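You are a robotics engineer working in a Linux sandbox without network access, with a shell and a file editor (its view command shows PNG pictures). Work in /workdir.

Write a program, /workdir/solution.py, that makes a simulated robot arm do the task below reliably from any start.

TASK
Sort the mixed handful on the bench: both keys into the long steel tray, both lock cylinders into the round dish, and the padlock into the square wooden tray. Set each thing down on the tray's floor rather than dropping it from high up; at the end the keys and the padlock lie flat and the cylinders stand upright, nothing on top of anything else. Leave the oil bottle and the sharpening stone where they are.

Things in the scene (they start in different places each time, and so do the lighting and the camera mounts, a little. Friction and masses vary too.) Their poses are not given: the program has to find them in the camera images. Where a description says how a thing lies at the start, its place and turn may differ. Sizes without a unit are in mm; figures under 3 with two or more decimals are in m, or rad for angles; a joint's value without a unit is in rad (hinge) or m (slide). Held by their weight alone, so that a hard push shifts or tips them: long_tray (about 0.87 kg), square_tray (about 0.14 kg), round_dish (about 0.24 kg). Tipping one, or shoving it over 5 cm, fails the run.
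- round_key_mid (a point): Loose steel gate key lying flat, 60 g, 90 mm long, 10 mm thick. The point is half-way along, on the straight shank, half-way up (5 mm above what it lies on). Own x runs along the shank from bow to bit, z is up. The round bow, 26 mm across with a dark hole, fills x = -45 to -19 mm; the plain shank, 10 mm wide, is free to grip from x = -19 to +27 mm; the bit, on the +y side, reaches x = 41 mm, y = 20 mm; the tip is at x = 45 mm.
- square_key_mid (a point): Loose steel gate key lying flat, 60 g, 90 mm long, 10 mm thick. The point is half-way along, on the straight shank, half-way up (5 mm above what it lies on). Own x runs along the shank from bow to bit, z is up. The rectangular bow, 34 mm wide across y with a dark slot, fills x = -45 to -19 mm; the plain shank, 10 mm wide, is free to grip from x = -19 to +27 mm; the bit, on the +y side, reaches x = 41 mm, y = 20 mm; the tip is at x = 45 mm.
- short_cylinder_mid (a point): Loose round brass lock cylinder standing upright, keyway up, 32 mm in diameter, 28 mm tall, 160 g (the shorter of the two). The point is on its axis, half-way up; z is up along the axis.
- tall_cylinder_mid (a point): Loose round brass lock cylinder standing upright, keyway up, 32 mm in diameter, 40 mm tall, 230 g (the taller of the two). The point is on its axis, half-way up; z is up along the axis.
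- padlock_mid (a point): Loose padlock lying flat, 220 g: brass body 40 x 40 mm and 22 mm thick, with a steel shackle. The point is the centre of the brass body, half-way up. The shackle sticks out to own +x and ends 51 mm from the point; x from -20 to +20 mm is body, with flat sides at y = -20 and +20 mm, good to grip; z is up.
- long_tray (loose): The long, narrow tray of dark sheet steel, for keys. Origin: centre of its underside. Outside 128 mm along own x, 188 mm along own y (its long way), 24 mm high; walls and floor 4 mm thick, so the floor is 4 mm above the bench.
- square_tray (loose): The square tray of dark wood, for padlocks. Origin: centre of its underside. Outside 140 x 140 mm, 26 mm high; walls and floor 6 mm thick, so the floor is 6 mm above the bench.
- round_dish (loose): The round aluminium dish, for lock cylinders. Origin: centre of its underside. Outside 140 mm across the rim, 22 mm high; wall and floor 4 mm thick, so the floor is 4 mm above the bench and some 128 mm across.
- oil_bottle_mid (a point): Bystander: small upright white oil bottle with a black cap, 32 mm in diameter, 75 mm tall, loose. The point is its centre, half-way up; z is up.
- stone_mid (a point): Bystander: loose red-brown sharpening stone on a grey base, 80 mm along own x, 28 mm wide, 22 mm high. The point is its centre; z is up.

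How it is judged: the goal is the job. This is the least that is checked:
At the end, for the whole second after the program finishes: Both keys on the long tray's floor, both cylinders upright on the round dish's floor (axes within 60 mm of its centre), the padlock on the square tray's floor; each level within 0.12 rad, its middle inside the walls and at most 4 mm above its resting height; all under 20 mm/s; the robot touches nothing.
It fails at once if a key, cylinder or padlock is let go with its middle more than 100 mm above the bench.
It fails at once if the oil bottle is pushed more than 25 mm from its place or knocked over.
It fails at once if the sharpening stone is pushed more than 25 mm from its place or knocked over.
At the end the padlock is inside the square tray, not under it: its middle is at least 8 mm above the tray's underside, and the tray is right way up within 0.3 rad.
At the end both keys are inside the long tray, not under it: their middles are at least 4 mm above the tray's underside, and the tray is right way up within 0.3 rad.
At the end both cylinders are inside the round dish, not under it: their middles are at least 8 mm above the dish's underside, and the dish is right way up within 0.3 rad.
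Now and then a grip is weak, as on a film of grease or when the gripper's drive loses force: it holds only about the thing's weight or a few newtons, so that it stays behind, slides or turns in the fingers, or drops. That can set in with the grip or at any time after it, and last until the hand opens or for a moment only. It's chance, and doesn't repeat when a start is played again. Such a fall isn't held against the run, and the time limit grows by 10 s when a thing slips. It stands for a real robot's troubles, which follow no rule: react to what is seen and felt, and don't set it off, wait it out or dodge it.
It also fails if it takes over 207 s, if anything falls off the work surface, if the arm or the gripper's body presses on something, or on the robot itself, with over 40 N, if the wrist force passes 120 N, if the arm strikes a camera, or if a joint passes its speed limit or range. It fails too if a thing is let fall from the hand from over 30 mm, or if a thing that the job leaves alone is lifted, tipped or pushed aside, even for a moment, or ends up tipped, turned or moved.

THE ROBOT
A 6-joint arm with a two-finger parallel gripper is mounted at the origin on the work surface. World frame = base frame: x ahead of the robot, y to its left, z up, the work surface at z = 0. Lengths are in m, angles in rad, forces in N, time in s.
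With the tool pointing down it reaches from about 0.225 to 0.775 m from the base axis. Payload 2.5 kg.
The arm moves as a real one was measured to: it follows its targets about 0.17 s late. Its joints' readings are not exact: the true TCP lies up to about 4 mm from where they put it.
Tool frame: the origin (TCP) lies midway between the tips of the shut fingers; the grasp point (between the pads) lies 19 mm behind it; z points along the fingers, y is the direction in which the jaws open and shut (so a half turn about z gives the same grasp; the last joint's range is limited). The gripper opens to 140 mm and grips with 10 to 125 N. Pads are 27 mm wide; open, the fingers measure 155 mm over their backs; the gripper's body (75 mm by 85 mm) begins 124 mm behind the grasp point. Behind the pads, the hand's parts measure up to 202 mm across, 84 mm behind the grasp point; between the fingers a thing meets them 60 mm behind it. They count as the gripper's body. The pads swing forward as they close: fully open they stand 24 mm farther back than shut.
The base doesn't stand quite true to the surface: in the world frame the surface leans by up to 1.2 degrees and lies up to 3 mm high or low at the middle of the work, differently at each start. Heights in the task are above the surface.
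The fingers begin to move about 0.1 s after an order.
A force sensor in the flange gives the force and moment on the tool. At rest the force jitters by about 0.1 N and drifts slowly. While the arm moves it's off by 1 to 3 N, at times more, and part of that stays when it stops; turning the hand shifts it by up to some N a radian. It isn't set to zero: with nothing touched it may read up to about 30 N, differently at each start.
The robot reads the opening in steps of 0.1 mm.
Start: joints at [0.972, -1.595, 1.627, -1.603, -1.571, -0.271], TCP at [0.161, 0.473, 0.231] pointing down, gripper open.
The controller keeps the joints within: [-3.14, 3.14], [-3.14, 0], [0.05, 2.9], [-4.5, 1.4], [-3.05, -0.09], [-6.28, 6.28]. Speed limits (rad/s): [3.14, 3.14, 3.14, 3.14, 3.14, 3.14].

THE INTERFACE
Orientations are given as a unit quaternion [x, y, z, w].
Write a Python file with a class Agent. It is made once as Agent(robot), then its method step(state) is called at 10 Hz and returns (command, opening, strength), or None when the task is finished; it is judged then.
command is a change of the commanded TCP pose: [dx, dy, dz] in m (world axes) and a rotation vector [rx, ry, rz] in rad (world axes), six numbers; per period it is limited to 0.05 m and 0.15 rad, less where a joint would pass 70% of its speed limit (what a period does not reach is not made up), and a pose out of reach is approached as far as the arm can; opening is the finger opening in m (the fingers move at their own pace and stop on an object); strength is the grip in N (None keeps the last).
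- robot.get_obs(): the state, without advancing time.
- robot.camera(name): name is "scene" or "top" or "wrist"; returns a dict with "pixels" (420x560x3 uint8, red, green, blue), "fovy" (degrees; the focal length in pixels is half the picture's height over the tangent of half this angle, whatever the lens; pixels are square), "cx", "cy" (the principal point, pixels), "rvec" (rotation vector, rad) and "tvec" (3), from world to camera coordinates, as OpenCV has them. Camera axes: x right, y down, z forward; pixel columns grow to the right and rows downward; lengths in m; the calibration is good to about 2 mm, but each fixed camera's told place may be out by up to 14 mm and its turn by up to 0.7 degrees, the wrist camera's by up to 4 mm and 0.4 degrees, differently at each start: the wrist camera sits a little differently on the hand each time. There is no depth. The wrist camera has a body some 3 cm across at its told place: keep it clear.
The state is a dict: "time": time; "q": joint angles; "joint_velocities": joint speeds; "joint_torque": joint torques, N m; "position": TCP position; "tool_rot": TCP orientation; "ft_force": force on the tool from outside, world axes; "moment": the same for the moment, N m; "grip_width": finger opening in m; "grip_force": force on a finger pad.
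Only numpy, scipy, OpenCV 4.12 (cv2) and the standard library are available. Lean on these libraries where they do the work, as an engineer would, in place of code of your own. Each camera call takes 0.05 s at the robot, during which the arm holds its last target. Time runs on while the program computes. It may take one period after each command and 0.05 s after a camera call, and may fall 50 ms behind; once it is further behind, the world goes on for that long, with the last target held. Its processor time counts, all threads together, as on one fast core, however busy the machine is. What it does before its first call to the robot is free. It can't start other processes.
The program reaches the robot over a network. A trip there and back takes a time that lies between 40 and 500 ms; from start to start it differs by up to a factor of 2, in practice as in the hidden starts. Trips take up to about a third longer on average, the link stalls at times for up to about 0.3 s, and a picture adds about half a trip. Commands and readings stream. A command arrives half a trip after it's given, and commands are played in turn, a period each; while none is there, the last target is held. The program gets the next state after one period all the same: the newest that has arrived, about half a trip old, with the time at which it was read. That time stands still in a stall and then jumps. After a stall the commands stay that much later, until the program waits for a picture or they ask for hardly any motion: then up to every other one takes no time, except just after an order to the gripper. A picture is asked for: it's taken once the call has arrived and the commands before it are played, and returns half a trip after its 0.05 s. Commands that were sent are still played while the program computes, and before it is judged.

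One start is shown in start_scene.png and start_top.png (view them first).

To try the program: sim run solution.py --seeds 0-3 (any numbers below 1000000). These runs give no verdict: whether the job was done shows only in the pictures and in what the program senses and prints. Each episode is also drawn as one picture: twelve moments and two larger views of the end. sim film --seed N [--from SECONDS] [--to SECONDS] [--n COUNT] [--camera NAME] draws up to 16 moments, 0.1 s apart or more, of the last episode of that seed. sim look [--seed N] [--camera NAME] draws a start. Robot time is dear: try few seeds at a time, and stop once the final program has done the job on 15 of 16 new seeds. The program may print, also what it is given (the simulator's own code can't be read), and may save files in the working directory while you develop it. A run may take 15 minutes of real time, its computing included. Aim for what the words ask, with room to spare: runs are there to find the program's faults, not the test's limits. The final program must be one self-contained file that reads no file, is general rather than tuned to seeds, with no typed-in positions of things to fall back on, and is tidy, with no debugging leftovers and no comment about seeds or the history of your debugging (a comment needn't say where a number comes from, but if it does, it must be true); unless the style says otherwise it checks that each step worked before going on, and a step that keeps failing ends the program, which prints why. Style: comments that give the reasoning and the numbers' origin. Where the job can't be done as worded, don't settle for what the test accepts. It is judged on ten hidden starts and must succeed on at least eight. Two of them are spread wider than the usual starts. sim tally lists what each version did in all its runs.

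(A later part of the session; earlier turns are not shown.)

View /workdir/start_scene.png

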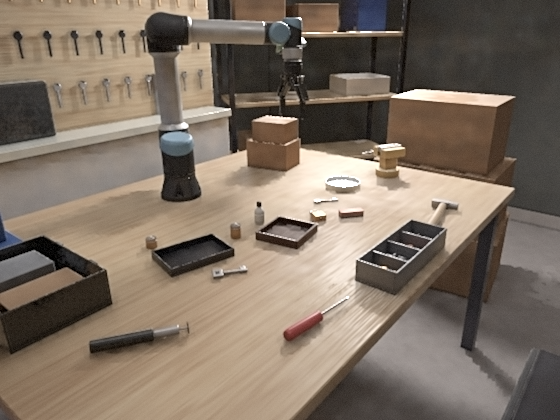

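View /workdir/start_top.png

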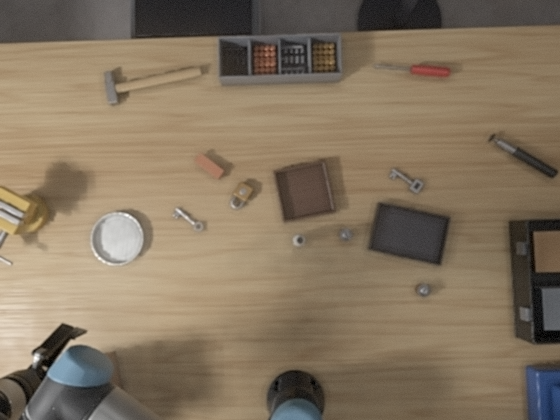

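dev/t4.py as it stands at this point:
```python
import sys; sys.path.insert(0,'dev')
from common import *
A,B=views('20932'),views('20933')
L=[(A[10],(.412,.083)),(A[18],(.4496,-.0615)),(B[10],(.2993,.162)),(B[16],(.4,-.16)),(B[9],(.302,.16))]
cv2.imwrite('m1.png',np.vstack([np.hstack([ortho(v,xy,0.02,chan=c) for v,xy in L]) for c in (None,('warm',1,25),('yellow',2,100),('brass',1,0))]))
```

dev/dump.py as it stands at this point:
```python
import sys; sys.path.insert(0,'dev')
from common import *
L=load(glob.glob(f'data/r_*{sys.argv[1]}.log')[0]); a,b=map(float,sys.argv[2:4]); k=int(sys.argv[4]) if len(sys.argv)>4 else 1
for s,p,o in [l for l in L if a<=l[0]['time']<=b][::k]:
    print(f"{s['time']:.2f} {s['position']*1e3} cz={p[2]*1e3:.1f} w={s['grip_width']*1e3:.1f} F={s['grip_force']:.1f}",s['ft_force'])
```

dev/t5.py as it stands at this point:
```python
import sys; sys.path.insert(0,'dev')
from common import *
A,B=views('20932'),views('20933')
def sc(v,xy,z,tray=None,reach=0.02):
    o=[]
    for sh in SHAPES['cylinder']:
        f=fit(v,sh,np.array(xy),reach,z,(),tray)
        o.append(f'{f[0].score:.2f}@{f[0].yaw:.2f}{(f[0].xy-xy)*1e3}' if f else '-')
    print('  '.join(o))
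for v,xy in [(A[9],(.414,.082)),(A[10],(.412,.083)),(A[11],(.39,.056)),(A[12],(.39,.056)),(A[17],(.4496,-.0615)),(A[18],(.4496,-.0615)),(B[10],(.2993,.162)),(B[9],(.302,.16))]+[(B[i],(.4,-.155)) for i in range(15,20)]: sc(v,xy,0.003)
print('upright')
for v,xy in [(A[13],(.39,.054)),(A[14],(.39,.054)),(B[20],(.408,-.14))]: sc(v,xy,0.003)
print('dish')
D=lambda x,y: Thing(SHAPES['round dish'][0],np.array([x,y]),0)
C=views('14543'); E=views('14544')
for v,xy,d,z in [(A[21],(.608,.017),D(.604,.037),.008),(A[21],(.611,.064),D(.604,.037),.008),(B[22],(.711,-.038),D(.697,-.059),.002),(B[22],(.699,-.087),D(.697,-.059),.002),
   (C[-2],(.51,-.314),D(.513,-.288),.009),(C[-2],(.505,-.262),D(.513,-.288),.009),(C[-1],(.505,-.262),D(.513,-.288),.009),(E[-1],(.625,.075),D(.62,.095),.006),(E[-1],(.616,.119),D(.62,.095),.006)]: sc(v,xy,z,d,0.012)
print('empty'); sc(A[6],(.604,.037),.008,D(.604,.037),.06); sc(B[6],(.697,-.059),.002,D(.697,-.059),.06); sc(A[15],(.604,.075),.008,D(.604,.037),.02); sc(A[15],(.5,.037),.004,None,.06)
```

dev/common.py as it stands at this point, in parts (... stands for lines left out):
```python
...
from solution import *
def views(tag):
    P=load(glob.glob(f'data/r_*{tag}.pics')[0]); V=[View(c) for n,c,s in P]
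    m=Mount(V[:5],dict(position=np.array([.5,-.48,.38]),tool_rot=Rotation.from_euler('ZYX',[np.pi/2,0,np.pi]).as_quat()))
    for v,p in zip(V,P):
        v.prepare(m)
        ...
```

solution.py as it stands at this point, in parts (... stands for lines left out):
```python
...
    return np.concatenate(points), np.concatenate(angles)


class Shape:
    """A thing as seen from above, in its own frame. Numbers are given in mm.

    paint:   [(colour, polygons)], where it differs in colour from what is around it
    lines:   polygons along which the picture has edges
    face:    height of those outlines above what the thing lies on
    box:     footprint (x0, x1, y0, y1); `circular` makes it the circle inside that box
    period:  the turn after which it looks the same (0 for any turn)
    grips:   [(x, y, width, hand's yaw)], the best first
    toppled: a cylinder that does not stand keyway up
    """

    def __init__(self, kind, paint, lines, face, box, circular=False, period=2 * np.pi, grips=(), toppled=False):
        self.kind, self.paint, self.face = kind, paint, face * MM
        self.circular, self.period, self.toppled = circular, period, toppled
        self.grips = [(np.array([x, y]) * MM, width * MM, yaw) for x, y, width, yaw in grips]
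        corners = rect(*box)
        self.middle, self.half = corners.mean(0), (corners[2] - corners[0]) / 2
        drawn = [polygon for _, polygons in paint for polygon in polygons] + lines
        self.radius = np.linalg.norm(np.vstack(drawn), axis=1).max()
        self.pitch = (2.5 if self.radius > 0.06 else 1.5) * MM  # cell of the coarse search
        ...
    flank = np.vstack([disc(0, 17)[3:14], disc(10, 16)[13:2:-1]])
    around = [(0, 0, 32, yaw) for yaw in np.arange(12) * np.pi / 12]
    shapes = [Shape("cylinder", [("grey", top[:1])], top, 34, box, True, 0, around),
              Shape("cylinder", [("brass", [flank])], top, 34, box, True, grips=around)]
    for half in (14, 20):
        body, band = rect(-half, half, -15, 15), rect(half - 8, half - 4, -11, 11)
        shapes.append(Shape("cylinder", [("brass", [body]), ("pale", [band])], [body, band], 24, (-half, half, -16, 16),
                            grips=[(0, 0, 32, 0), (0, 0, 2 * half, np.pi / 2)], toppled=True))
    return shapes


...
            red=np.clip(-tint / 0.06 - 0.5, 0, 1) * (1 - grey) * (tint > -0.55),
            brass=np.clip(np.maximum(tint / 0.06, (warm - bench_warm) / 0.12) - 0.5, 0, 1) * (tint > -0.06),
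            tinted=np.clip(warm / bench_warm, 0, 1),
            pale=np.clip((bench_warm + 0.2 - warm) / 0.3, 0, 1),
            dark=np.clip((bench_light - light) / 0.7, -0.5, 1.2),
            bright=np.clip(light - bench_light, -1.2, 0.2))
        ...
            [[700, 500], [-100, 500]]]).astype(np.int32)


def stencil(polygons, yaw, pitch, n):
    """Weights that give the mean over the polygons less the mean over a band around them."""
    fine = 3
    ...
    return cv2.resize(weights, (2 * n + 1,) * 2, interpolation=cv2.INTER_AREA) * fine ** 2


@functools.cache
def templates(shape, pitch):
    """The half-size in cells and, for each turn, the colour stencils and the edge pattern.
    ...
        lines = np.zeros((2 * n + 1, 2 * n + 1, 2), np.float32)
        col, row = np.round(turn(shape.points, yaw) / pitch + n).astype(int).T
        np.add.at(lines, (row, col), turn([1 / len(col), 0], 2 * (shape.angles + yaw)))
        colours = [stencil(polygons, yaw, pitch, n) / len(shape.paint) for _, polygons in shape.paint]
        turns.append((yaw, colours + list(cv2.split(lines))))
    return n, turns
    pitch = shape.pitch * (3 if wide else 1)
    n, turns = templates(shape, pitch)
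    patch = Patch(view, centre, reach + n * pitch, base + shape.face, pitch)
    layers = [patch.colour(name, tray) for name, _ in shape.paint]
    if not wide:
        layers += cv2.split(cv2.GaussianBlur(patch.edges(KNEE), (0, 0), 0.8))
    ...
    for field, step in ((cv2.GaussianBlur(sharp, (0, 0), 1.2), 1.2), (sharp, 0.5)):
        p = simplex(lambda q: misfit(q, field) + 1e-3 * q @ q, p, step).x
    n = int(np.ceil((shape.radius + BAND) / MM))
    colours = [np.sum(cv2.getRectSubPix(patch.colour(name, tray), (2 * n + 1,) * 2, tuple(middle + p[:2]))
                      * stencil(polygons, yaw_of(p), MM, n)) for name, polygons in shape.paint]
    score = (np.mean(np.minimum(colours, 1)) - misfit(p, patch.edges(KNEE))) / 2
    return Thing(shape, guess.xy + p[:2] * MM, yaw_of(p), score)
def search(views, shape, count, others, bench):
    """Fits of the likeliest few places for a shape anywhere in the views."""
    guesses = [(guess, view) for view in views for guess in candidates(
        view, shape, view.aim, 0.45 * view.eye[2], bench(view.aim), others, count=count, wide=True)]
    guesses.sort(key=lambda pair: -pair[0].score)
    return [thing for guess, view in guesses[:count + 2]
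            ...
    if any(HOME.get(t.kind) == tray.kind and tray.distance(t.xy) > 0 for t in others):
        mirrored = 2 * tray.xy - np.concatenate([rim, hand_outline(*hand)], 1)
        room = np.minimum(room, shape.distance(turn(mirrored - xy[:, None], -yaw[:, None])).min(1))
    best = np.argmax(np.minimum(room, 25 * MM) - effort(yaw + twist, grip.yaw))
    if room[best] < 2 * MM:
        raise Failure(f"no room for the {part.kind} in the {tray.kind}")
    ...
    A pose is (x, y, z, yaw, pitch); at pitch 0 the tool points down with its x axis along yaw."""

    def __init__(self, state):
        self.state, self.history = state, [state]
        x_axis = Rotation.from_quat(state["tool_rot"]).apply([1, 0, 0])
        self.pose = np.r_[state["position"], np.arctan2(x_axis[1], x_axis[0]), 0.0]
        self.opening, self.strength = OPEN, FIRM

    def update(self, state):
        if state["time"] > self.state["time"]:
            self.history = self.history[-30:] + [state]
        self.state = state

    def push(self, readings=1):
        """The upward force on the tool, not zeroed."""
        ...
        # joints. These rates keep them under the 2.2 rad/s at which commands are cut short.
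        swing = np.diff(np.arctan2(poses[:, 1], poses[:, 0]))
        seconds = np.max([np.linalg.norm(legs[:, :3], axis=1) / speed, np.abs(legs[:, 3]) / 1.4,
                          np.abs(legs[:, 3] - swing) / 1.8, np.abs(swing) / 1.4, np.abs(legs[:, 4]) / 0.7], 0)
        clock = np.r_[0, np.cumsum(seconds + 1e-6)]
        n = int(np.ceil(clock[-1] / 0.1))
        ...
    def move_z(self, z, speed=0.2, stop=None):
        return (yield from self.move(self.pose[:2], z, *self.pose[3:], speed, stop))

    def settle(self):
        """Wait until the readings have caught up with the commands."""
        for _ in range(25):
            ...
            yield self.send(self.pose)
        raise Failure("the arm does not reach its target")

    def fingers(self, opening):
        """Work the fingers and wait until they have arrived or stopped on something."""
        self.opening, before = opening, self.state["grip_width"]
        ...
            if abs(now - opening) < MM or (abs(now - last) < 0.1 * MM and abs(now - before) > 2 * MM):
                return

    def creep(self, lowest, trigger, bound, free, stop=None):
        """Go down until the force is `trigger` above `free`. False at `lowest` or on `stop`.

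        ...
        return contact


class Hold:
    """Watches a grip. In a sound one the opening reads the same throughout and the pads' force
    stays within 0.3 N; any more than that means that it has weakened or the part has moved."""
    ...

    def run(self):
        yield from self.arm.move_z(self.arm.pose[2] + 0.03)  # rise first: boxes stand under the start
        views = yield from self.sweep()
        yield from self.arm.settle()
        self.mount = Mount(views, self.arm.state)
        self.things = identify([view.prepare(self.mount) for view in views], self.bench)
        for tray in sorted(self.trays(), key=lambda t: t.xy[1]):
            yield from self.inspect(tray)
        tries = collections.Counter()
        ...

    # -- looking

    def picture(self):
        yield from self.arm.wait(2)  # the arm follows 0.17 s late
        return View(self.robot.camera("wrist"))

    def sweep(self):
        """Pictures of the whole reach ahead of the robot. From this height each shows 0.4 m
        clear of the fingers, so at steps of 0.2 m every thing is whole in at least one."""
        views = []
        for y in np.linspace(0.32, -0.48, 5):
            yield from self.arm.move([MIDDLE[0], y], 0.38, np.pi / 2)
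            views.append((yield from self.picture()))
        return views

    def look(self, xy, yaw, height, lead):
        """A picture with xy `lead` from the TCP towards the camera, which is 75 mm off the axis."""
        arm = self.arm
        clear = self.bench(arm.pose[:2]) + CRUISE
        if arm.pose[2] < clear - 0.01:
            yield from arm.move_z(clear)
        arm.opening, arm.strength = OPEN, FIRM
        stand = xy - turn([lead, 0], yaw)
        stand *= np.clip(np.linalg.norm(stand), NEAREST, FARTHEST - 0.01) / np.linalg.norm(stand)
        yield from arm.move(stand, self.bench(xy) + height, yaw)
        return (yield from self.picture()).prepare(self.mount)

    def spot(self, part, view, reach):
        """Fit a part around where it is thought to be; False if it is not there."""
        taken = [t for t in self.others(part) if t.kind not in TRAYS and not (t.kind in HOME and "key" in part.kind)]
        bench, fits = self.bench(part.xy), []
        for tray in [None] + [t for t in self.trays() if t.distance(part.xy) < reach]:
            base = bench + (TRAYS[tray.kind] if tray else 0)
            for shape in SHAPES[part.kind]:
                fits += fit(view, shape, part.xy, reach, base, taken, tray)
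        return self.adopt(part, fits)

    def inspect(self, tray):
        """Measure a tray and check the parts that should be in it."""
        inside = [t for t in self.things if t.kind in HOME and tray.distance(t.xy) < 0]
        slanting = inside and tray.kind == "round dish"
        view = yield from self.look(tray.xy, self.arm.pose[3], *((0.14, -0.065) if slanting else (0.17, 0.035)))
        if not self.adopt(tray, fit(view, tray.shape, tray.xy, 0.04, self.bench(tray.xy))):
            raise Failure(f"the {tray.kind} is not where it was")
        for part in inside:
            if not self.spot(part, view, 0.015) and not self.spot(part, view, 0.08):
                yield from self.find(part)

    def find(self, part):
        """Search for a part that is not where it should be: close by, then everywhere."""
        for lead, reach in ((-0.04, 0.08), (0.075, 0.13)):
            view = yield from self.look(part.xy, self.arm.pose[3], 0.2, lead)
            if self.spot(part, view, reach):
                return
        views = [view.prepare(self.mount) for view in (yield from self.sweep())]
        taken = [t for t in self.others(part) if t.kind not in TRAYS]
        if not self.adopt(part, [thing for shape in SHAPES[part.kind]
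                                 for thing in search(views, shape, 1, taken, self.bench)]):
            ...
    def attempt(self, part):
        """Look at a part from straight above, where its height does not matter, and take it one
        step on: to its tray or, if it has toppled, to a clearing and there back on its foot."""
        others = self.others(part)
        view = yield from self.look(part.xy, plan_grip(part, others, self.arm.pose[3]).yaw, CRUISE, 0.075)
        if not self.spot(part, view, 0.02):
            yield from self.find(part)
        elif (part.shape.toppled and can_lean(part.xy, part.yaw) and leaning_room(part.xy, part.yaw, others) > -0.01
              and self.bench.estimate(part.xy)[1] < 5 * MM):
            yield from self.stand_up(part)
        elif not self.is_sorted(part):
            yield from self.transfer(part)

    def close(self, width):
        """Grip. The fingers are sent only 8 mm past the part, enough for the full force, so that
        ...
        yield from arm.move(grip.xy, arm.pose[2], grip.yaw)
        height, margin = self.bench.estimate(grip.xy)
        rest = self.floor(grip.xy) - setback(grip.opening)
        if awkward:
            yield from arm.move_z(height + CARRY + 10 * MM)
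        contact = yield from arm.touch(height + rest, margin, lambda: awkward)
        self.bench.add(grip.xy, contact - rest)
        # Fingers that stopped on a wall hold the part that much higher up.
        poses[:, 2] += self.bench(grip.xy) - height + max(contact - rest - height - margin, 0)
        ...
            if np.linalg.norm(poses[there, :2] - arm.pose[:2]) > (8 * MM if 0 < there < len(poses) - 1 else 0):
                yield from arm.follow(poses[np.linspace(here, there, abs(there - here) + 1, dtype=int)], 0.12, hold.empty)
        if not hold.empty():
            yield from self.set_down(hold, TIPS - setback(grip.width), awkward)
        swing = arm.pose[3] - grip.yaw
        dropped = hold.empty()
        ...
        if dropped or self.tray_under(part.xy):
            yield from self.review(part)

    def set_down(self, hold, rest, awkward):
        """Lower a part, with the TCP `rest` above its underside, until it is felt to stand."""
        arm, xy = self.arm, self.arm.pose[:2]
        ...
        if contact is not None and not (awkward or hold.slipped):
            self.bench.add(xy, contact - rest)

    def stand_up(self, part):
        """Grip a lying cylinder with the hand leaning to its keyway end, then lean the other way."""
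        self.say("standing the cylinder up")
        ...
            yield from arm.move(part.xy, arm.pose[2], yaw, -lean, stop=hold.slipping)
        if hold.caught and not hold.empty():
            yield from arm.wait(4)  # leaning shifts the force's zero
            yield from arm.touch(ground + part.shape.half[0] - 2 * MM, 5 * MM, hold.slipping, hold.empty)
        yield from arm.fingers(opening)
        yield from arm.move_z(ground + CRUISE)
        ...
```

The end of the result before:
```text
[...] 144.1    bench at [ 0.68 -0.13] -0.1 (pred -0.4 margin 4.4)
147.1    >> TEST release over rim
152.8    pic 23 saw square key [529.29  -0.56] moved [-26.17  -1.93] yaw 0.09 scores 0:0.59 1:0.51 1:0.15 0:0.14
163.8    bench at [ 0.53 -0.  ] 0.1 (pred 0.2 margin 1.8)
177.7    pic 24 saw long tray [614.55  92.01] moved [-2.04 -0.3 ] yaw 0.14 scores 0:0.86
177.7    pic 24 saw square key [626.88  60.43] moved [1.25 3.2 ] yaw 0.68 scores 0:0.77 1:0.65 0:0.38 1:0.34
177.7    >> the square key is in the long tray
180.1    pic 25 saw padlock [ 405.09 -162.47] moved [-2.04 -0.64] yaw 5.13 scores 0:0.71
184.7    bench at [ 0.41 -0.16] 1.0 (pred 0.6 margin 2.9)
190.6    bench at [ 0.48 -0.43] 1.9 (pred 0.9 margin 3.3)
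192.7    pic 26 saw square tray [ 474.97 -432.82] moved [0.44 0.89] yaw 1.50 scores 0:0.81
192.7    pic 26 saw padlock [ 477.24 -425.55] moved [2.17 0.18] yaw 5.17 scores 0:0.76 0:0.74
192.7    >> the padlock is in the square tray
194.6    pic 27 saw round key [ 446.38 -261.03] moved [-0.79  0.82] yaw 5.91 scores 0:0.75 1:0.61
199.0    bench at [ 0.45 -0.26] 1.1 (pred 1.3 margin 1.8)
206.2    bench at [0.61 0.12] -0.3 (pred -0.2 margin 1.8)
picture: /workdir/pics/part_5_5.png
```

```bash
cd /workdir; cat > dev/t4.py <<'E'
import sys; sys.path.insert(0,'dev')
from common import *
A,B=views('23698'),views('23700')
L=[(A[19],(.533,.5)),(A[20],(.55,.525)),(A[21],(.425,.204)),(A[23],(.425,.205)),(B[20],(.3586,-.04))]
cv2.imwrite('m1.png',np.vstack([np.hstack([ortho(v,xy,0.02,chan=c) for v,xy in L]) for c in (None,('warm',1,25),('brass',1,0))]))
E
python3 dev/t4.py; python3 dev/dump.py 23698 146 147.4; sim film --seed 7 --from 131 --to 134 --n 8 --camera wrist
```

View /workdir/m1.png

View /workdir/pics/part_5_5.png

View /workdir/pics/part_6_7.png

```text
146.00 [425.27 203.72   1.61] cz=0.1 w=52.0 F=0.0 [  1.22 -11.38  -0.49]
146.10 [425.27 203.72   1.34] cz=-0.2 w=52.0 F=0.0 [  0.99 -11.17  -1.14]
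146.21 [425.31 203.73   1.09] cz=1.3 w=52.0 F=1.8 [  0.01 -11.23   3.18]
146.29 [425.33 203.74   1.04] cz=4.2 w=52.0 F=3.5 [ -1.45 -11.38   6.51]
146.40 [425.36 203.76   0.96] cz=4.2 w=52.0 F=6.5 [ -4.04 -12.63  12.44]
146.47 [425.38 203.78   0.91] cz=4.2 w=52.0 F=8.9 [ -6.06 -13.06  16.91]
146.60 [425.41 203.8    0.86] cz=4.2 w=52.0 F=11.7 [ -8.86 -14.07  22.64]
146.70 [425.3  203.74   1.1 ] cz=4.2 w=52.0 F=1.8 [ -0.79 -11.75   2.67]
146.81 [425.28 203.72   2.53] cz=4.2 w=52.0 F=0.0 [  0.95 -10.03  -1.54]
146.88 [425.32 203.73   3.48] cz=4.2 w=52.0 F=0.0 [  1.24 -10.63  -1.97]
147.00 [425.3  203.73   4.05] cz=4.2 w=35.9 F=0.0 [  1.05 -10.66  -2.23]
147.10 [425.39 203.74   4.27] cz=4.2 w=27.2 F=22.7 [  1.15 -10.41  -2.38]
147.20 [425.34 203.73   4.27] cz=4.2 w=27.2 F=22.6 [  1.32 -10.45  -2.19]
147.31 [425.33 203.73   4.27] cz=4.2 w=27.2 F=22.6 [  1.42 -10.85  -2.04]
147.40 [425.33 203.73   4.27] cz=4.2 w=27.2 F=22.6 [  1.35 -10.83  -2.05]
picture: /workdir/pics/part_6_7.png
```

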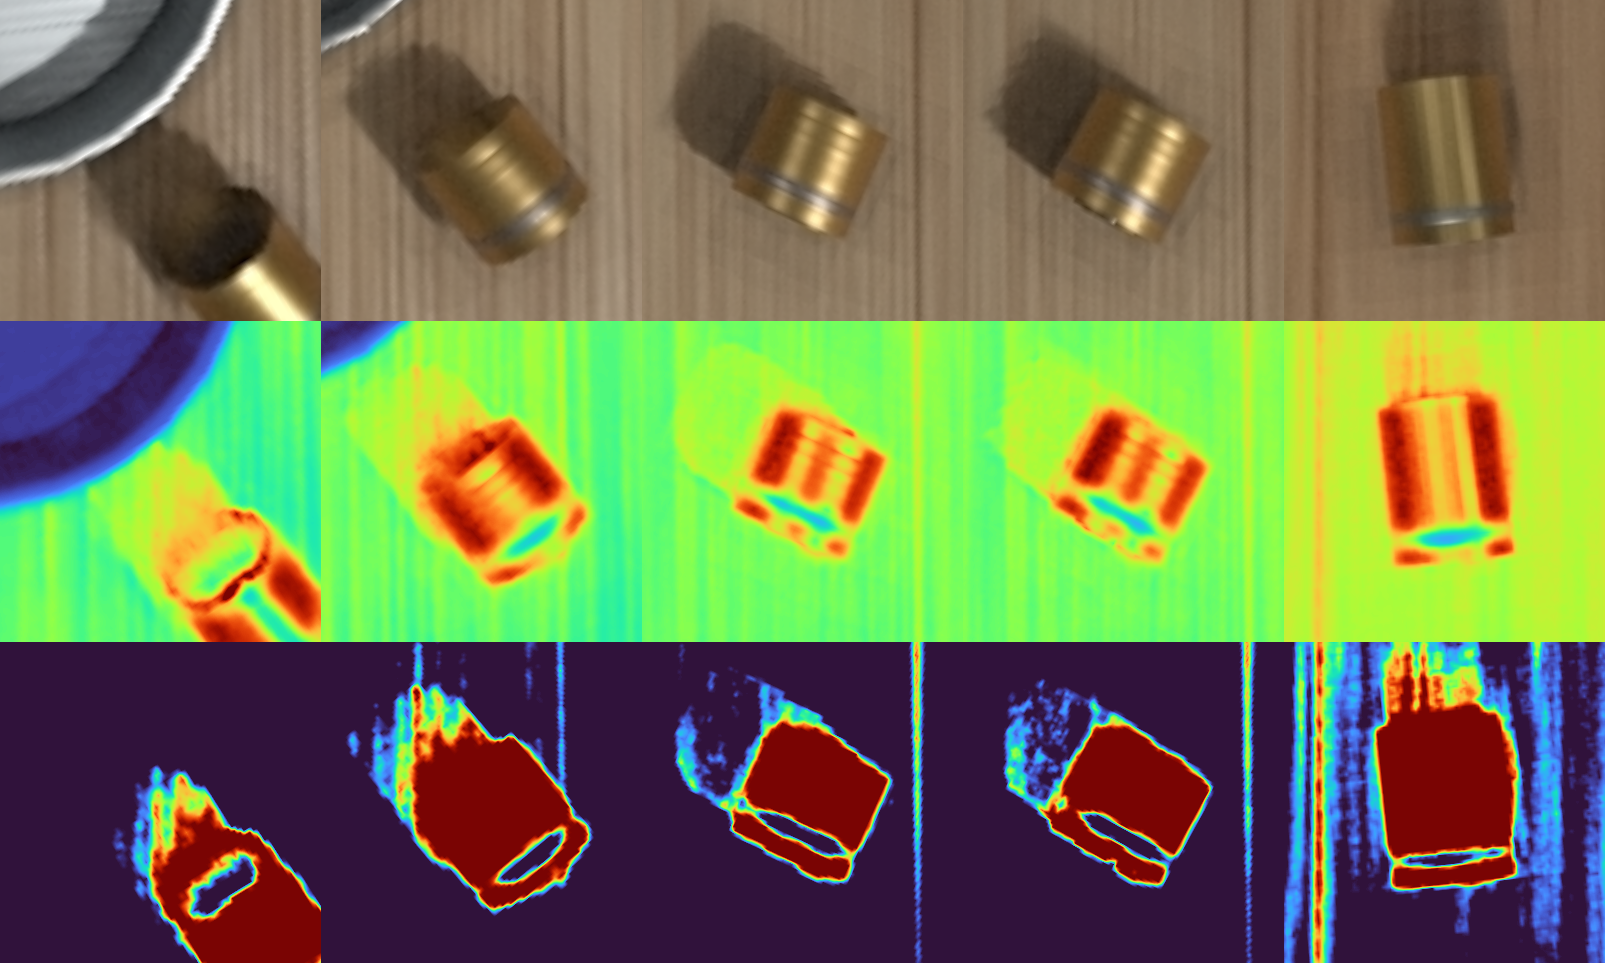

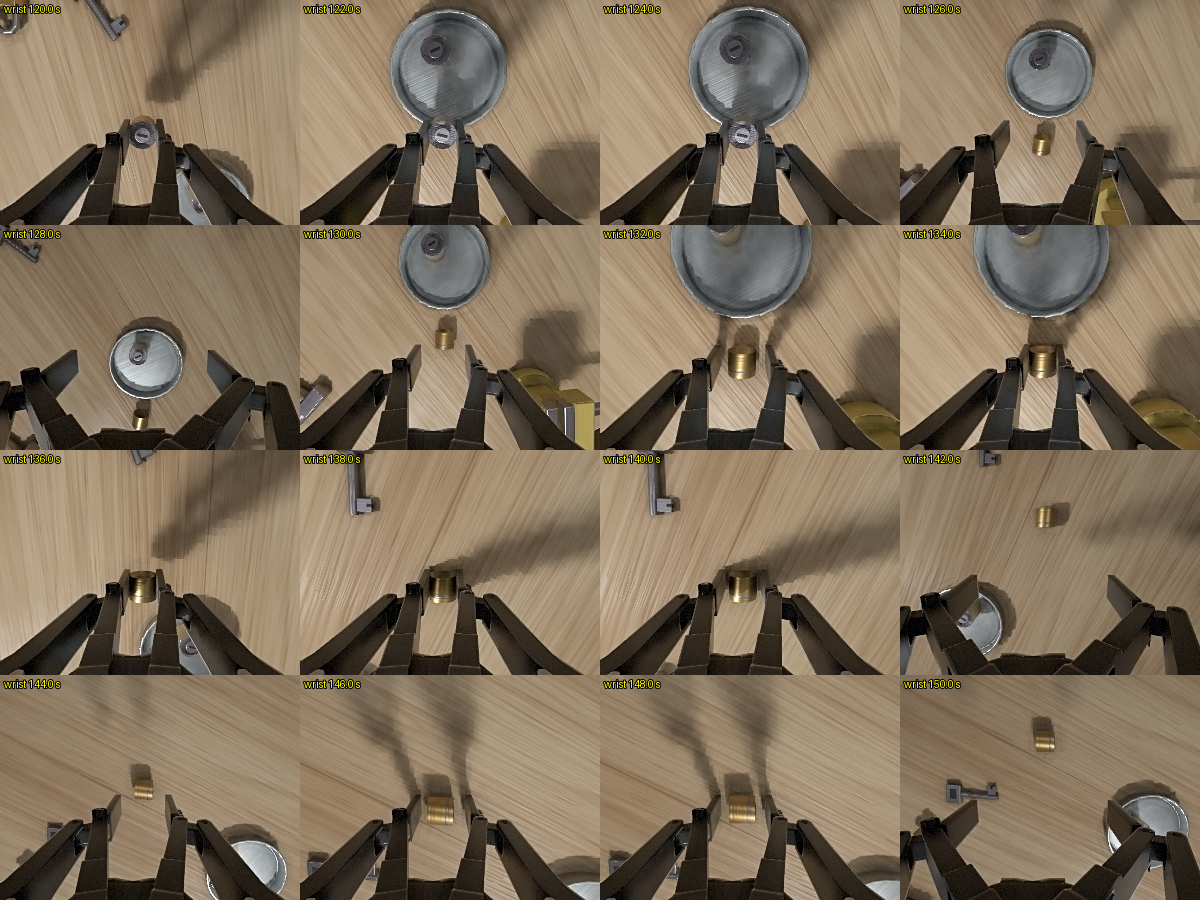

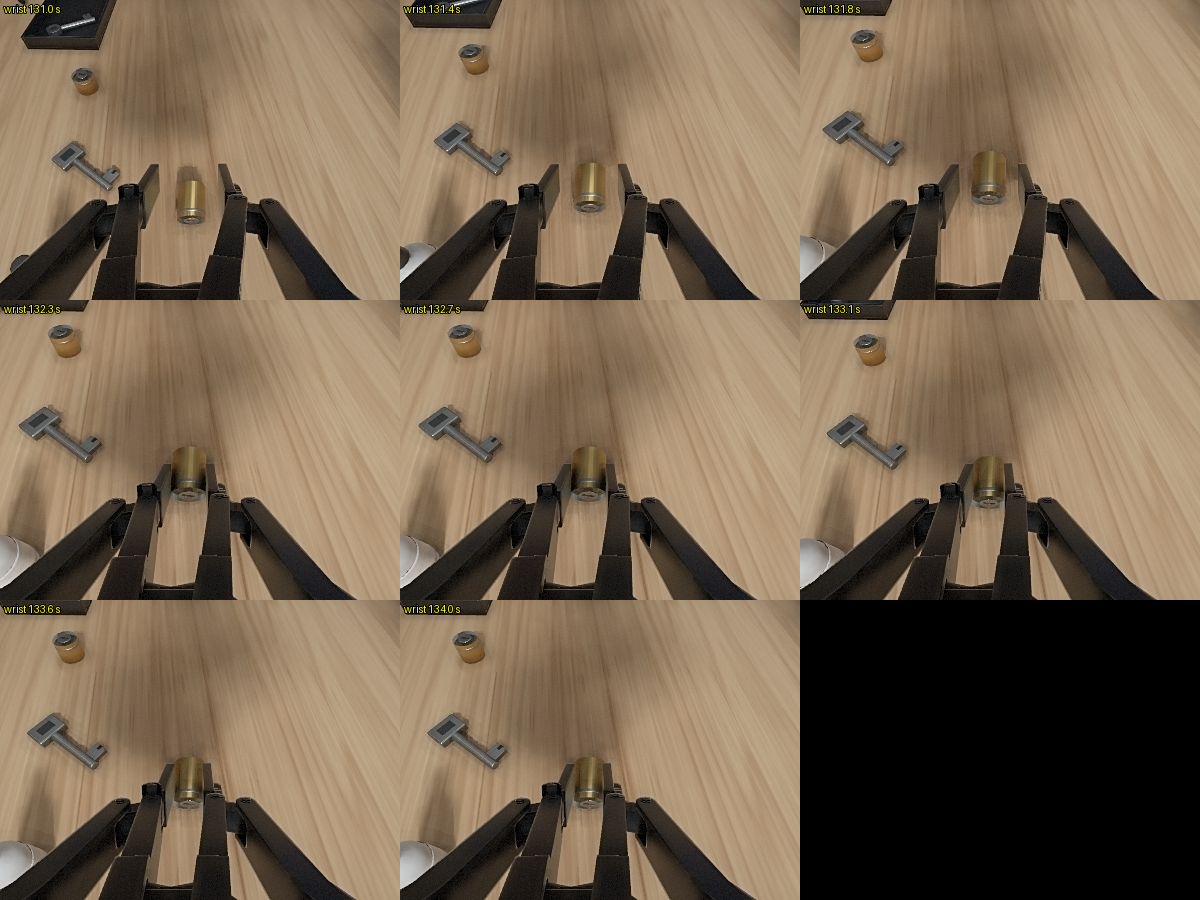

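```bash
cd /workdir; python3 - <<'E'
s=open('solution.py').read()
def rep(a,b):
    global s
    assert s.count(a)==1,(a,s.count(a)); s=s.replace(a,b)
def between(a,b,new):
    global s
    i=s.index(a); j=s.index(b,i) if b else len(s); s=s[:i]+new+s[j:]

between("class Shape:","        self.grips = [",'''class Shape:
    """A thing as seen from above, in its own frame. Numbers are given in mm.

    paint:    [(colour, polygons)], where it differs in colour from what is around it, or
              [(colour, polygons, ground)], where it differs from the rest of the polygons `ground`
    lines:    polygons along which the picture has edges
    face:     height of those outlines above what the thing lies on
    box:      footprint (x0, x1, y0, y1); `circular` makes it the circle inside that box
    period:   the turn after which it looks the same (0 for any turn)
    grips:    [(x, y, width, hand's yaw)], the best first
    toppled:  a cylinder on its side
    slanting: a side view, whose own x must point to the camera
    """

    def __init__(self, kind, paint, lines, face, box, circular=False, period=2 * np.pi, grips=(),
                 toppled=False, slanting=False):
        self.kind, self.paint, self.face = kind, paint, face * MM
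        self.circular, self.period, self.toppled, self.slanting = circular, period, toppled, slanting
''')
rep("[polygon for _, polygons in paint for polygon in polygons]","[polygon for coat in paint for polygon in coat[1]]")
rep("top, 34, box, True, grips=around)]","top, 34, box, True, grips=around, slanting=True)]")
rep('''        shapes.append(Shape("cylinder", [("brass", [body]), ("pale", [band])], [body, band], 24, (-half, half, -16, 16),
                            grips=[(0, 0, 32, 0), (0, 0, 2 * half, np.pi / 2)], toppled=True))
''','''        paint = [("brass", [body]), ("pale", [band], [body])]
        shapes.append(Shape("cylinder", paint, [body, band], 24, (-half, half, -16, 16),
                            grips=[(0, 0, 32, 0), (0, 0, 2 * half, np.pi / 2)], toppled=True))
''')
rep("pale=np.clip((bench_warm + 0.2 - warm) / 0.3, 0, 1)","pale=np.clip((bench_warm + 0.3 - warm) / 0.35, 0, 1.3)")
between("def stencil(","@functools.cache",'''def stencil(coat, yaw, pitch, n):
    """Weights that give the mean over a coat of paint less the mean over a band around it."""
    fine = 3

    def fill(polygons):
        mask = np.zeros((fine * (2 * n + 1),) * 2, np.uint8)
        for polygon in polygons:
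            pixels = (turn(polygon, yaw) / pitch + n) * fine + (fine - 1) / 2
            cv2.fillPoly(mask, [np.round(pixels * 16).astype(np.int32)], 1, shift=4)
        return mask

    inside = fill(coat[1])
    band = (cv2.distanceTransform(1 - inside, cv2.DIST_L2, 3) < BAND / pitch * fine) & (inside == 0)
    if len(coat) > 2:
        band &= fill(coat[2]) > 0
    weights = (inside / inside.sum() - band / band.sum()).astype(np.float32)
    return cv2.resize(weights, (2 * n + 1,) * 2, interpolation=cv2.INTER_AREA) * fine ** 2


''')
rep("[stencil(polygons, yaw, pitch, n) / len(shape.paint) for _, polygons in shape.paint]","[stencil(coat, yaw, pitch, n) / len(shape.paint) for coat in shape.paint]")
rep("[patch.colour(name, tray) for name, _ in shape.paint]","[patch.colour(coat[0], tray) for coat in shape.paint]")
rep("patch.colour(name, tray), (2 * n","patch.colour(coat[0], tray), (2 * n")
rep("stencil(polygons, yaw_of(p), MM, n)) for name, polygons in shape.paint]","stencil(coat, yaw_of(p), MM, n)) for coat in shape.paint]")
rep("    if tray:\n        best[","""    if shape.slanting:
        ahead = turn(view.eye[:2] - grid, -np.array([yaw for yaw, _ in turns])[which])
        best[ahead[..., 0] < 1.5 * np.abs(ahead[..., 1])] = 0
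    if tray:
        best[""")
rep("0.45 * view.eye[2]","0.5 * view.eye[2]")
rep("    best = np.argmax(np.minimum(room, 25 * MM) - effort(yaw + twist, grip.yaw))","    beyond = np.maximum(np.linalg.norm(hand[0], axis=1) - FARTHEST, 0)\n    best = np.argmax(np.minimum(room, 25 * MM) - effort(yaw + twist, grip.yaw) - 0.5 * beyond)")
rep("TRIES = 7 ","TRIES = 8 ")

between('''        self.state, self.history = state, [state]''','''    def update(''','''        self.state, self.history = state, [state]
        self.pose = self.measured(0.0)
        self.opening, self.strength = OPEN, FIRM

    def measured(self, near):
        """The pose as last read, with the yaw counted from `near`."""
        yaw, pitch, _ = Rotation.from_quat(self.state["tool_rot"]).as_euler("ZYX")
        return np.r_[self.state["position"], near + wrap(yaw - near), pitch]

''')
rep("np.abs(legs[:, 4]) / 0.7]","np.abs(legs[:, 4]) / 0.6]")
between("    def settle(","    def fingers(",'''    def settle(self, tolerance):
        """Wait until the readings have caught up with the commands. If they never do, a command
        was cut short; commands being changes, the count then starts again from the readings."""
        for _ in range(20):
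            error = self.measured(self.pose[3]) - self.pose
            if np.linalg.norm(error * [1, 1, 1, 0.1, 0.1]) < tolerance:
                return
            yield self.send(self.pose)
        self.pose = self.measured(self.pose[3])

''')
between("    def creep(","class Hold",'''    def creep(self, lowest, trigger, bound, free, stop):
        """Go down until the force is `trigger` above `free` or the arm is held up.
        False at `lowest` or on `stop`.

        A reading is half a second or more behind its command, so the command is kept on a leash:
        never so far below the last reading that a contact could pass `bound`, whatever the link
        does. The arm's give grows with the square of its reach: contact measured 45 N/mm at
        0.27 m and 11 N/mm at 0.6 m."""
        leash = bound * (1 / 140 + self.pose[:2] @ self.pose[:2] / 4.8) * MM
        heights = []
        while self.push() - free < trigger:
            if self.pose[2] <= lowest or stop():
                return False
            heights.append(self.state["position"][2])
            if len(heights) > 20 and abs(heights[-20] - heights[-1]) < 0.2 * MM:
                break
            yield self.send_z(np.clip(heights[-1] - leash, max(self.pose[2] - leash / 5, lowest), self.pose[2]))
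        return True

    def touch(self, expected, margin, stop=lambda: False):
        """Feel for contact within `margin` of the expected TCP height and stop there. Returns the
        TCP height of contact, or None on `stop`. From higher up it comes down on a longer leash
        and presses on until what it meets does not give."""
        free = self.push(3)
        yield from self.creep(expected + margin, 25, 65, free, stop)
        for _ in range(20):
            if self.state["position"][2] - self.pose[2] < 0.5 * MM or self.push() - free > 8 or stop():
                break
            yield self.send(self.pose)
        # Motion leaves up to 3 N behind, so zero again now that the arm is still, if it is free.
        if self.push() - free < 8:
            free = self.push(2)
        if not (yield from self.creep(expected - margin - 8 * MM, 2.5, 28, free, stop)):
            if stop():
                return None
            raise Failure("cannot feel the surface under the hand")
        # The readings themselves give way by 1 mm for every 140 N.
        contact = self.state["position"][2] + (self.push() - free) / 140 * MM
        yield self.send_z(contact + 0.2 * MM)
        return contact


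''')
between("        views = yield from self.sweep()\n        yield from self.arm.settle()","        for tray in sorted(self.trays()",'''        yield from self.survey()
''')
between("    def picture(self):","    def spot(",'''    def picture(self):
        yield from self.arm.wait(2)  # the arm follows 0.17 s late
        view = View(self.robot.camera("wrist"))
        self.arm.update(self.robot.get_obs())
        yield from self.arm.settle(4 * MM)
        return view

    def sweep(self, x=MIDDLE[0], order=1):
        """Pictures of the whole reach ahead of the robot, from left to right. From this height each
        shows 0.4 m clear of the fingers, so at steps of 0.18 m every thing is whole in at least one."""
        views = []
        for y in np.linspace(0.44, -0.46, 6)[::order]:
            yield from self.arm.move([x, y], 0.38, np.pi / 2)
            views.append((yield from self.picture()))
        return views

    def survey(self):
        views = yield from self.sweep()
        yield from self.arm.settle(0.3 * MM)
        self.mount = Mount(views, self.arm.state)
        views = [view.prepare(self.mount) for view in views]
        try:
            self.things = identify(views, self.bench)
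        except Failure as reason:
            self.say(f"{reason}: looking again from further in, where the glare falls elsewhere")
            views += [view.prepare(self.mount) for view in (yield from self.sweep(MIDDLE[0] - 0.1, -1))]
            self.things = identify(views, self.bench)

    def look(self, xy, height, lead, yaw=None):
        """A picture with xy `lead` from the TCP towards the camera, which is 75 mm off the axis.
        The hand keeps within reach, and hardly further to the sides than the known things."""
        arm = self.arm
        clear = self.bench(arm.pose[:2]) + CRUISE
        if arm.pose[2] < clear - 0.01:
            yield from arm.move_z(clear)
        arm.opening, arm.strength = OPEN, FIRM
        yaws = arm.pose[3] + np.arange(-6, 7) * np.pi / 12 if yaw is None else np.array([yaw])
        wanted = xy - turn([lead, 0], yaws)
        radius, sides = np.linalg.norm(wanted, axis=1, keepdims=True), [t.xy[1] for t in self.things]
        stands = wanted * np.clip(radius, NEAREST, FARTHEST - 0.01) / radius
        stands[:, 1] = np.clip(stands[:, 1], min(sides) - 0.03, max(sides) + 0.03)
        best = np.argmin(0.15 * np.linalg.norm(stands - wanted, axis=1) + effort(yaws, arm.pose[3]))
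        yield from arm.move(stands[best], self.bench(xy) + height, yaws[best])
        return (yield from self.picture()).prepare(self.mount)

''')
rep('''t.kind not in TRAYS and not (t.kind in HOME and "key" in part.kind)]''','''t.kind not in TRAYS]''')
rep("self.look(tray.xy, self.arm.pose[3], *((0.14, -0.065) if slanting else (0.17, 0.035)))","self.look(tray.xy, *((0.15, -0.07) if slanting else (0.17, 0.035)))")
rep("if not self.spot(part, view, 0.015) and not","if not self.spot(part, view, 0.035) and not")
rep("self.look(part.xy, self.arm.pose[3], 0.2, lead)","self.look(part.xy, 0.2, lead)")
between("        others = self.others(part)\n        view = yield from self.look(part.xy, plan","        elif (part.shape.toppled and can_lean",'''        others = self.others(part)
        for _ in range(3):  # look again if it was not where expected: it may still be rolling
            expected = part.xy
            view = yield from self.look(part.xy, CRUISE + 0.01, 0.075, plan_grip(part, others, self.arm.pose[3]).yaw)
            seen = self.spot(part, view, 0.025)
            if np.linalg.norm(part.xy - expected) < 8 * MM:
                break
        if not seen:
            yield from self.find(part)
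''')
rep('''        if awkward:
            yield from arm.move_z(height + CARRY + 10 * MM)
        contact = yield from arm.touch(height + rest, margin, lambda: awkward)
''','''        yield from arm.move_z(height + rest + margin + (CARRY if awkward else 0), 0.12)
        contact = yield from arm.touch(height + rest, margin)
''')
rep("            yield from self.set_down(hold, TIPS - setback(grip.width), awkward)","            yield from self.set_down(part, hold, TIPS - setback(grip.width), awkward)")
between("    def set_down(","    def stand_up(",'''    def set_down(self, part, hold, rest, awkward):
        """Lower a part, with the TCP `rest` above its underside, until it is felt to stand."""
        arm, xy = self.arm, self.arm.pose[:2]
        height, margin = self.bench.estimate(xy)
        rest += self.floor(xy)

        def gone():
            if awkward or hold.slipping():
                arm.strength = LIGHT
            return hold.empty()

        # Had the part just fallen out, the closed fingers would come down on it before that is
        # known. So full speed is only for the way down to the part's own height.
        quick = height + rest + max(margin, part.shape.face + 2 * MM)
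        if not awkward and arm.pose[2] > quick:
            yield from arm.move_z(quick, 0.12, hold.slipping)
        contact = yield from arm.touch(height + rest, margin, gone)
        if contact is not None and not (awkward or hold.slipped):
            self.bench.add(xy, contact - rest)

''')
rep("ground + part.shape.half[0] - 2 * MM, 5 * MM, hold.slipping, hold.empty)","ground + 17 * MM, 5 * MM, hold.empty)  # its middle is 14 or 20 mm up")
open('solution.py','w').write(s)
E
sed -i 's/m=Mount(V\[:5\],dict(position=np.array(\[.5,-.48,.38\])/six=abs(V[0].eye[1]-.517)<.02; m=Mount(V[:5+six],dict(position=np.array([.5,-.46 if six else -.48,.38])/' dev/common.py
cat >> dev/t5.py <<'E'
print('seed5'); A=views('23698')
for i,xy in [(19,(.55,.525)),(20,(.55,.525))]+[(i,(.425,.205)) for i in range(21,26)]: sc(A[i],xy,0.004,None,0.035)
A=views('23699'); print('lying in dish')
for i in (9,10): sc(A[i],(.586,.356),.004,D(.572,.351),0.035)
A=views('23700'); sc(A[16],(.66,.036),.004,D(.694,-.031),0.035); sc(A[16],(.66,.036),.004,None,0.035);sc(A[17],(.66,.036),.004,None,0.035)
cv2.imwrite('m1.png',np.hstack([ortho(A[i],(.68,.0),.03,.1,.0004) for i in (16,17,18)]))
E
python3 dev/t5.py
```

View /workdir/m1.png

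```text
0.17@0.00[-0.22  2.89]  0.29@1.95[  4.68 -20.28]  0.49@4.88[0.06 0.69]  0.44@4.90[-0.87  6.59]
0.15@0.00[2.05 4.93]  0.25@0.00[-1.98 -0.44]  0.62@4.87[3.1  0.71]  0.52@4.86[2.27 6.65]
0.17@0.00[5.5  2.08]  0.28@1.79[ 4.04 -9.67]  0.51@3.40[ 1.66 -0.97]  0.43@1.76[ 2.43 -6.6 ]
0.16@0.00[ 3.24 -4.85]  0.27@0.70[-2.63 -7.  ]  0.58@1.87[ 1.6  -0.79]  0.53@1.81[ 2.51 -6.57]
0.12@0.00[5.17 3.96]  0.26@1.58[ 3.8  -3.92]  0.35@4.54[-2.75 -8.79]  0.49@4.58[-1.98 -2.98]
0.12@0.00[-0.46 -3.2 ]  0.30@1.60[-1.31 -6.82]  0.48@4.56[-0.59 -7.7 ]  0.63@4.57[ 0.16 -1.7 ]
0.13@0.00[ 1.57 -2.75]  0.31@3.65[6.   3.66]  0.55@2.06[-0.1  0.6]  0.44@2.06[ 2.78 -4.5 ]
0.17@0.00[ 2.41 -2.53]  0.28@4.57[3.25 4.4 ]  0.47@2.06[-2.29  4.52]  0.43@2.04[ 0.34 -0.6 ]
0.14@0.00[4.23 5.  ]  0.29@1.26[-1.32 -7.81]  0.39@5.93[-0.54 -4.42]  0.53@4.37[-2.64 -8.28]
0.14@0.00[ -1.52 -10.41]  0.29@1.24[ -1.54 -10.31]  0.44@5.91[-0.01 -4.71]  0.63@4.35[-1.87 -8.44]
0.13@0.00[-1.29 -5.26]  0.34@5.92[-10.41   4.47]  0.44@5.89[0.23 0.64]  0.62@4.33[-1.7 -3.1]
0.13@0.00[ 0.91 -0.44]  0.20@4.16[ 6.22 12.52]  0.44@5.87[2.59 5.45]  0.63@4.30[0.55 1.78]
0.13@0.00[2.95 4.27]  0.25@4.18[ 8.84 18.04]  0.43@5.87[ 4.91 10.16]  0.63@4.30[2.82 6.47]
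upright
0.79@0.00[-0.47 -0.46]  0.54@2.12[-0.4  -0.45]  0.18@4.80[-5.4  20.56]  0.18@5.16[-11.35  23.33]
0.84@0.00[ 1.42 -2.93]  0.43@2.65[ 1.48 -2.74]  0.22@4.98[ 2.21 -8.74]  0.21@1.82[ 1.85 -6.74]
0.77@0.00[ 0.55 -0.08]  0.63@4.17[ 0.4  -0.15]  0.29@1.17[ -8.46 -17.45]  0.23@0.93[-14.04 -20.16]
dish
0.31@0.00[-0.05 -0.08]  0.58@1.38[-0.11 -0.04]  0.25@4.57[ 3.89 15.44]  0.21@1.34[1.99 7.69]
0.33@0.00[ 0.02 -0.11]  0.50@1.26[-0.18 -0.11]  0.15@1.30[0.8  2.71]  0.16@1.07[ 6.81 12.9 ]
0.29@0.00[ -9.94 -13.05]  0.50@4.01[0.27 0.08]  0.25@0.61[-12.4  -11.72]  0.16@3.60[-3.81 -7.01]
0.36@0.00[0.53 0.08]  0.45@3.63[0.51 0.09]  0.18@3.71[-4.44 -2.47]  0.18@3.74[-1.06 -0.13]
0.39@0.00[ 0.09 -0.35]  0.52@1.39[ 0.17 -0.34]  0.23@4.57[ 2.67 14.16]  0.18@2.09[ 3.9  11.36]
0.35@0.00[0.45 0.17]  0.41@1.23[0.36 0.32]  0.12@1.29[0.86 2.75]  0.17@4.87[  1.21 -13.58]
0.32@0.00[ 0.1  -1.68]  0.27@1.24[ 0.33 -1.81]  0.15@1.57[-0.01 -3.01]  0.17@1.65[-0.21 -9.25]
0.27@0.00[  0.99 -12.39]  0.54@1.93[1.02 0.07]  0.25@4.93[-5.91 14.48]  0.23@1.68[-5.68 12.66]
0.30@0.00[ 0.46 -0.17]  0.45@1.93[ 0.31 -0.25]  0.15@2.04[-0.54  1.73]  0.15@1.99[-2.51  7.43]
empty
0.16@0.00[-7.63 53.46]  -  0.19@2.08[ 36.86 -62.26]  0.09@3.01[-34.16   9.14]
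0.15@0.00[33.47 39.41]  -  0.12@3.55[60.06 37.24]  -
0.12@0.00[-18.04  18.52]  0.21@1.93[-16.99  18.94]  -  0.08@4.80[ -2.94 -21.72]
0.15@0.00[52.46 -5.43]  -  0.16@0.19[-22.38 -43.26]  0.16@0.18[-28.5  -43.32]
seed5
0.15@0.00[-15.48 -19.1 ]  0.40@4.06[-1.78 -5.02]  0.41@4.04[ 0.98 -1.26]  0.42@0.75[-14.82 -17.08]
0.13@0.00[-1.56 -1.59]  0.33@4.04[3.08 4.59]  0.48@0.92[5.34 6.06]  0.48@0.93[1.97 1.48]
0.18@0.00[-15.02 -14.84]  0.35@3.88[7.67 2.32]  0.53@2.02[ 1.81 -0.96]  0.44@2.03[ 4.38 -6.26]
0.20@0.00[-14.76 -12.89]  0.35@0.72[-19.17 -16.16]  0.52@2.07[2.67 0.13]  0.40@3.72[ 0.32 -2.45]
0.19@0.00[-14.79 -11.76]  0.37@0.70[-20.2  -15.98]  0.46@0.55[ 0.81 -0.91]  0.40@0.60[-3.77 -3.84]
0.22@0.00[-15.29 -11.36]  0.37@0.69[-20.61 -15.04]  0.52@2.06[1.34 1.71]  0.38@0.59[-5.19 -3.92]
0.20@0.00[-16.    -9.86]  0.35@0.70[-20.66 -14.68]  0.45@0.47[-0.51  2.21]  0.40@3.70[-1.63 -0.39]
lying in dish
0.23@0.00[ 2.99 -2.35]  0.29@1.92[ 2.62 -1.48]  0.44@1.96[ 4.58 -0.18]  0.55@3.59[-0.27 -0.14]
0.20@0.00[ 6.11 -4.07]  0.35@2.12[ 17.64 -23.15]  0.49@1.96[5.02 0.7 ]  0.63@3.55[ 0.73 -0.46]
0.25@0.00[ 27.47 -23.83]  -  0.18@5.16[ 3.63 -5.04]  0.13@5.15[ 2.99 -3.46]
0.11@0.00[ 28.44 -23.56]  0.27@5.07[-9.56 32.15]  0.30@0.51[-18.11  35.99]  0.38@5.05[-1.75  6.45]
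0.17@0.00[  8.48 -18.49]  0.19@5.43[-9.37 34.28]  0.36@0.41[-8.08 36.45]  0.38@3.56[-12.77  34.4 ]
```

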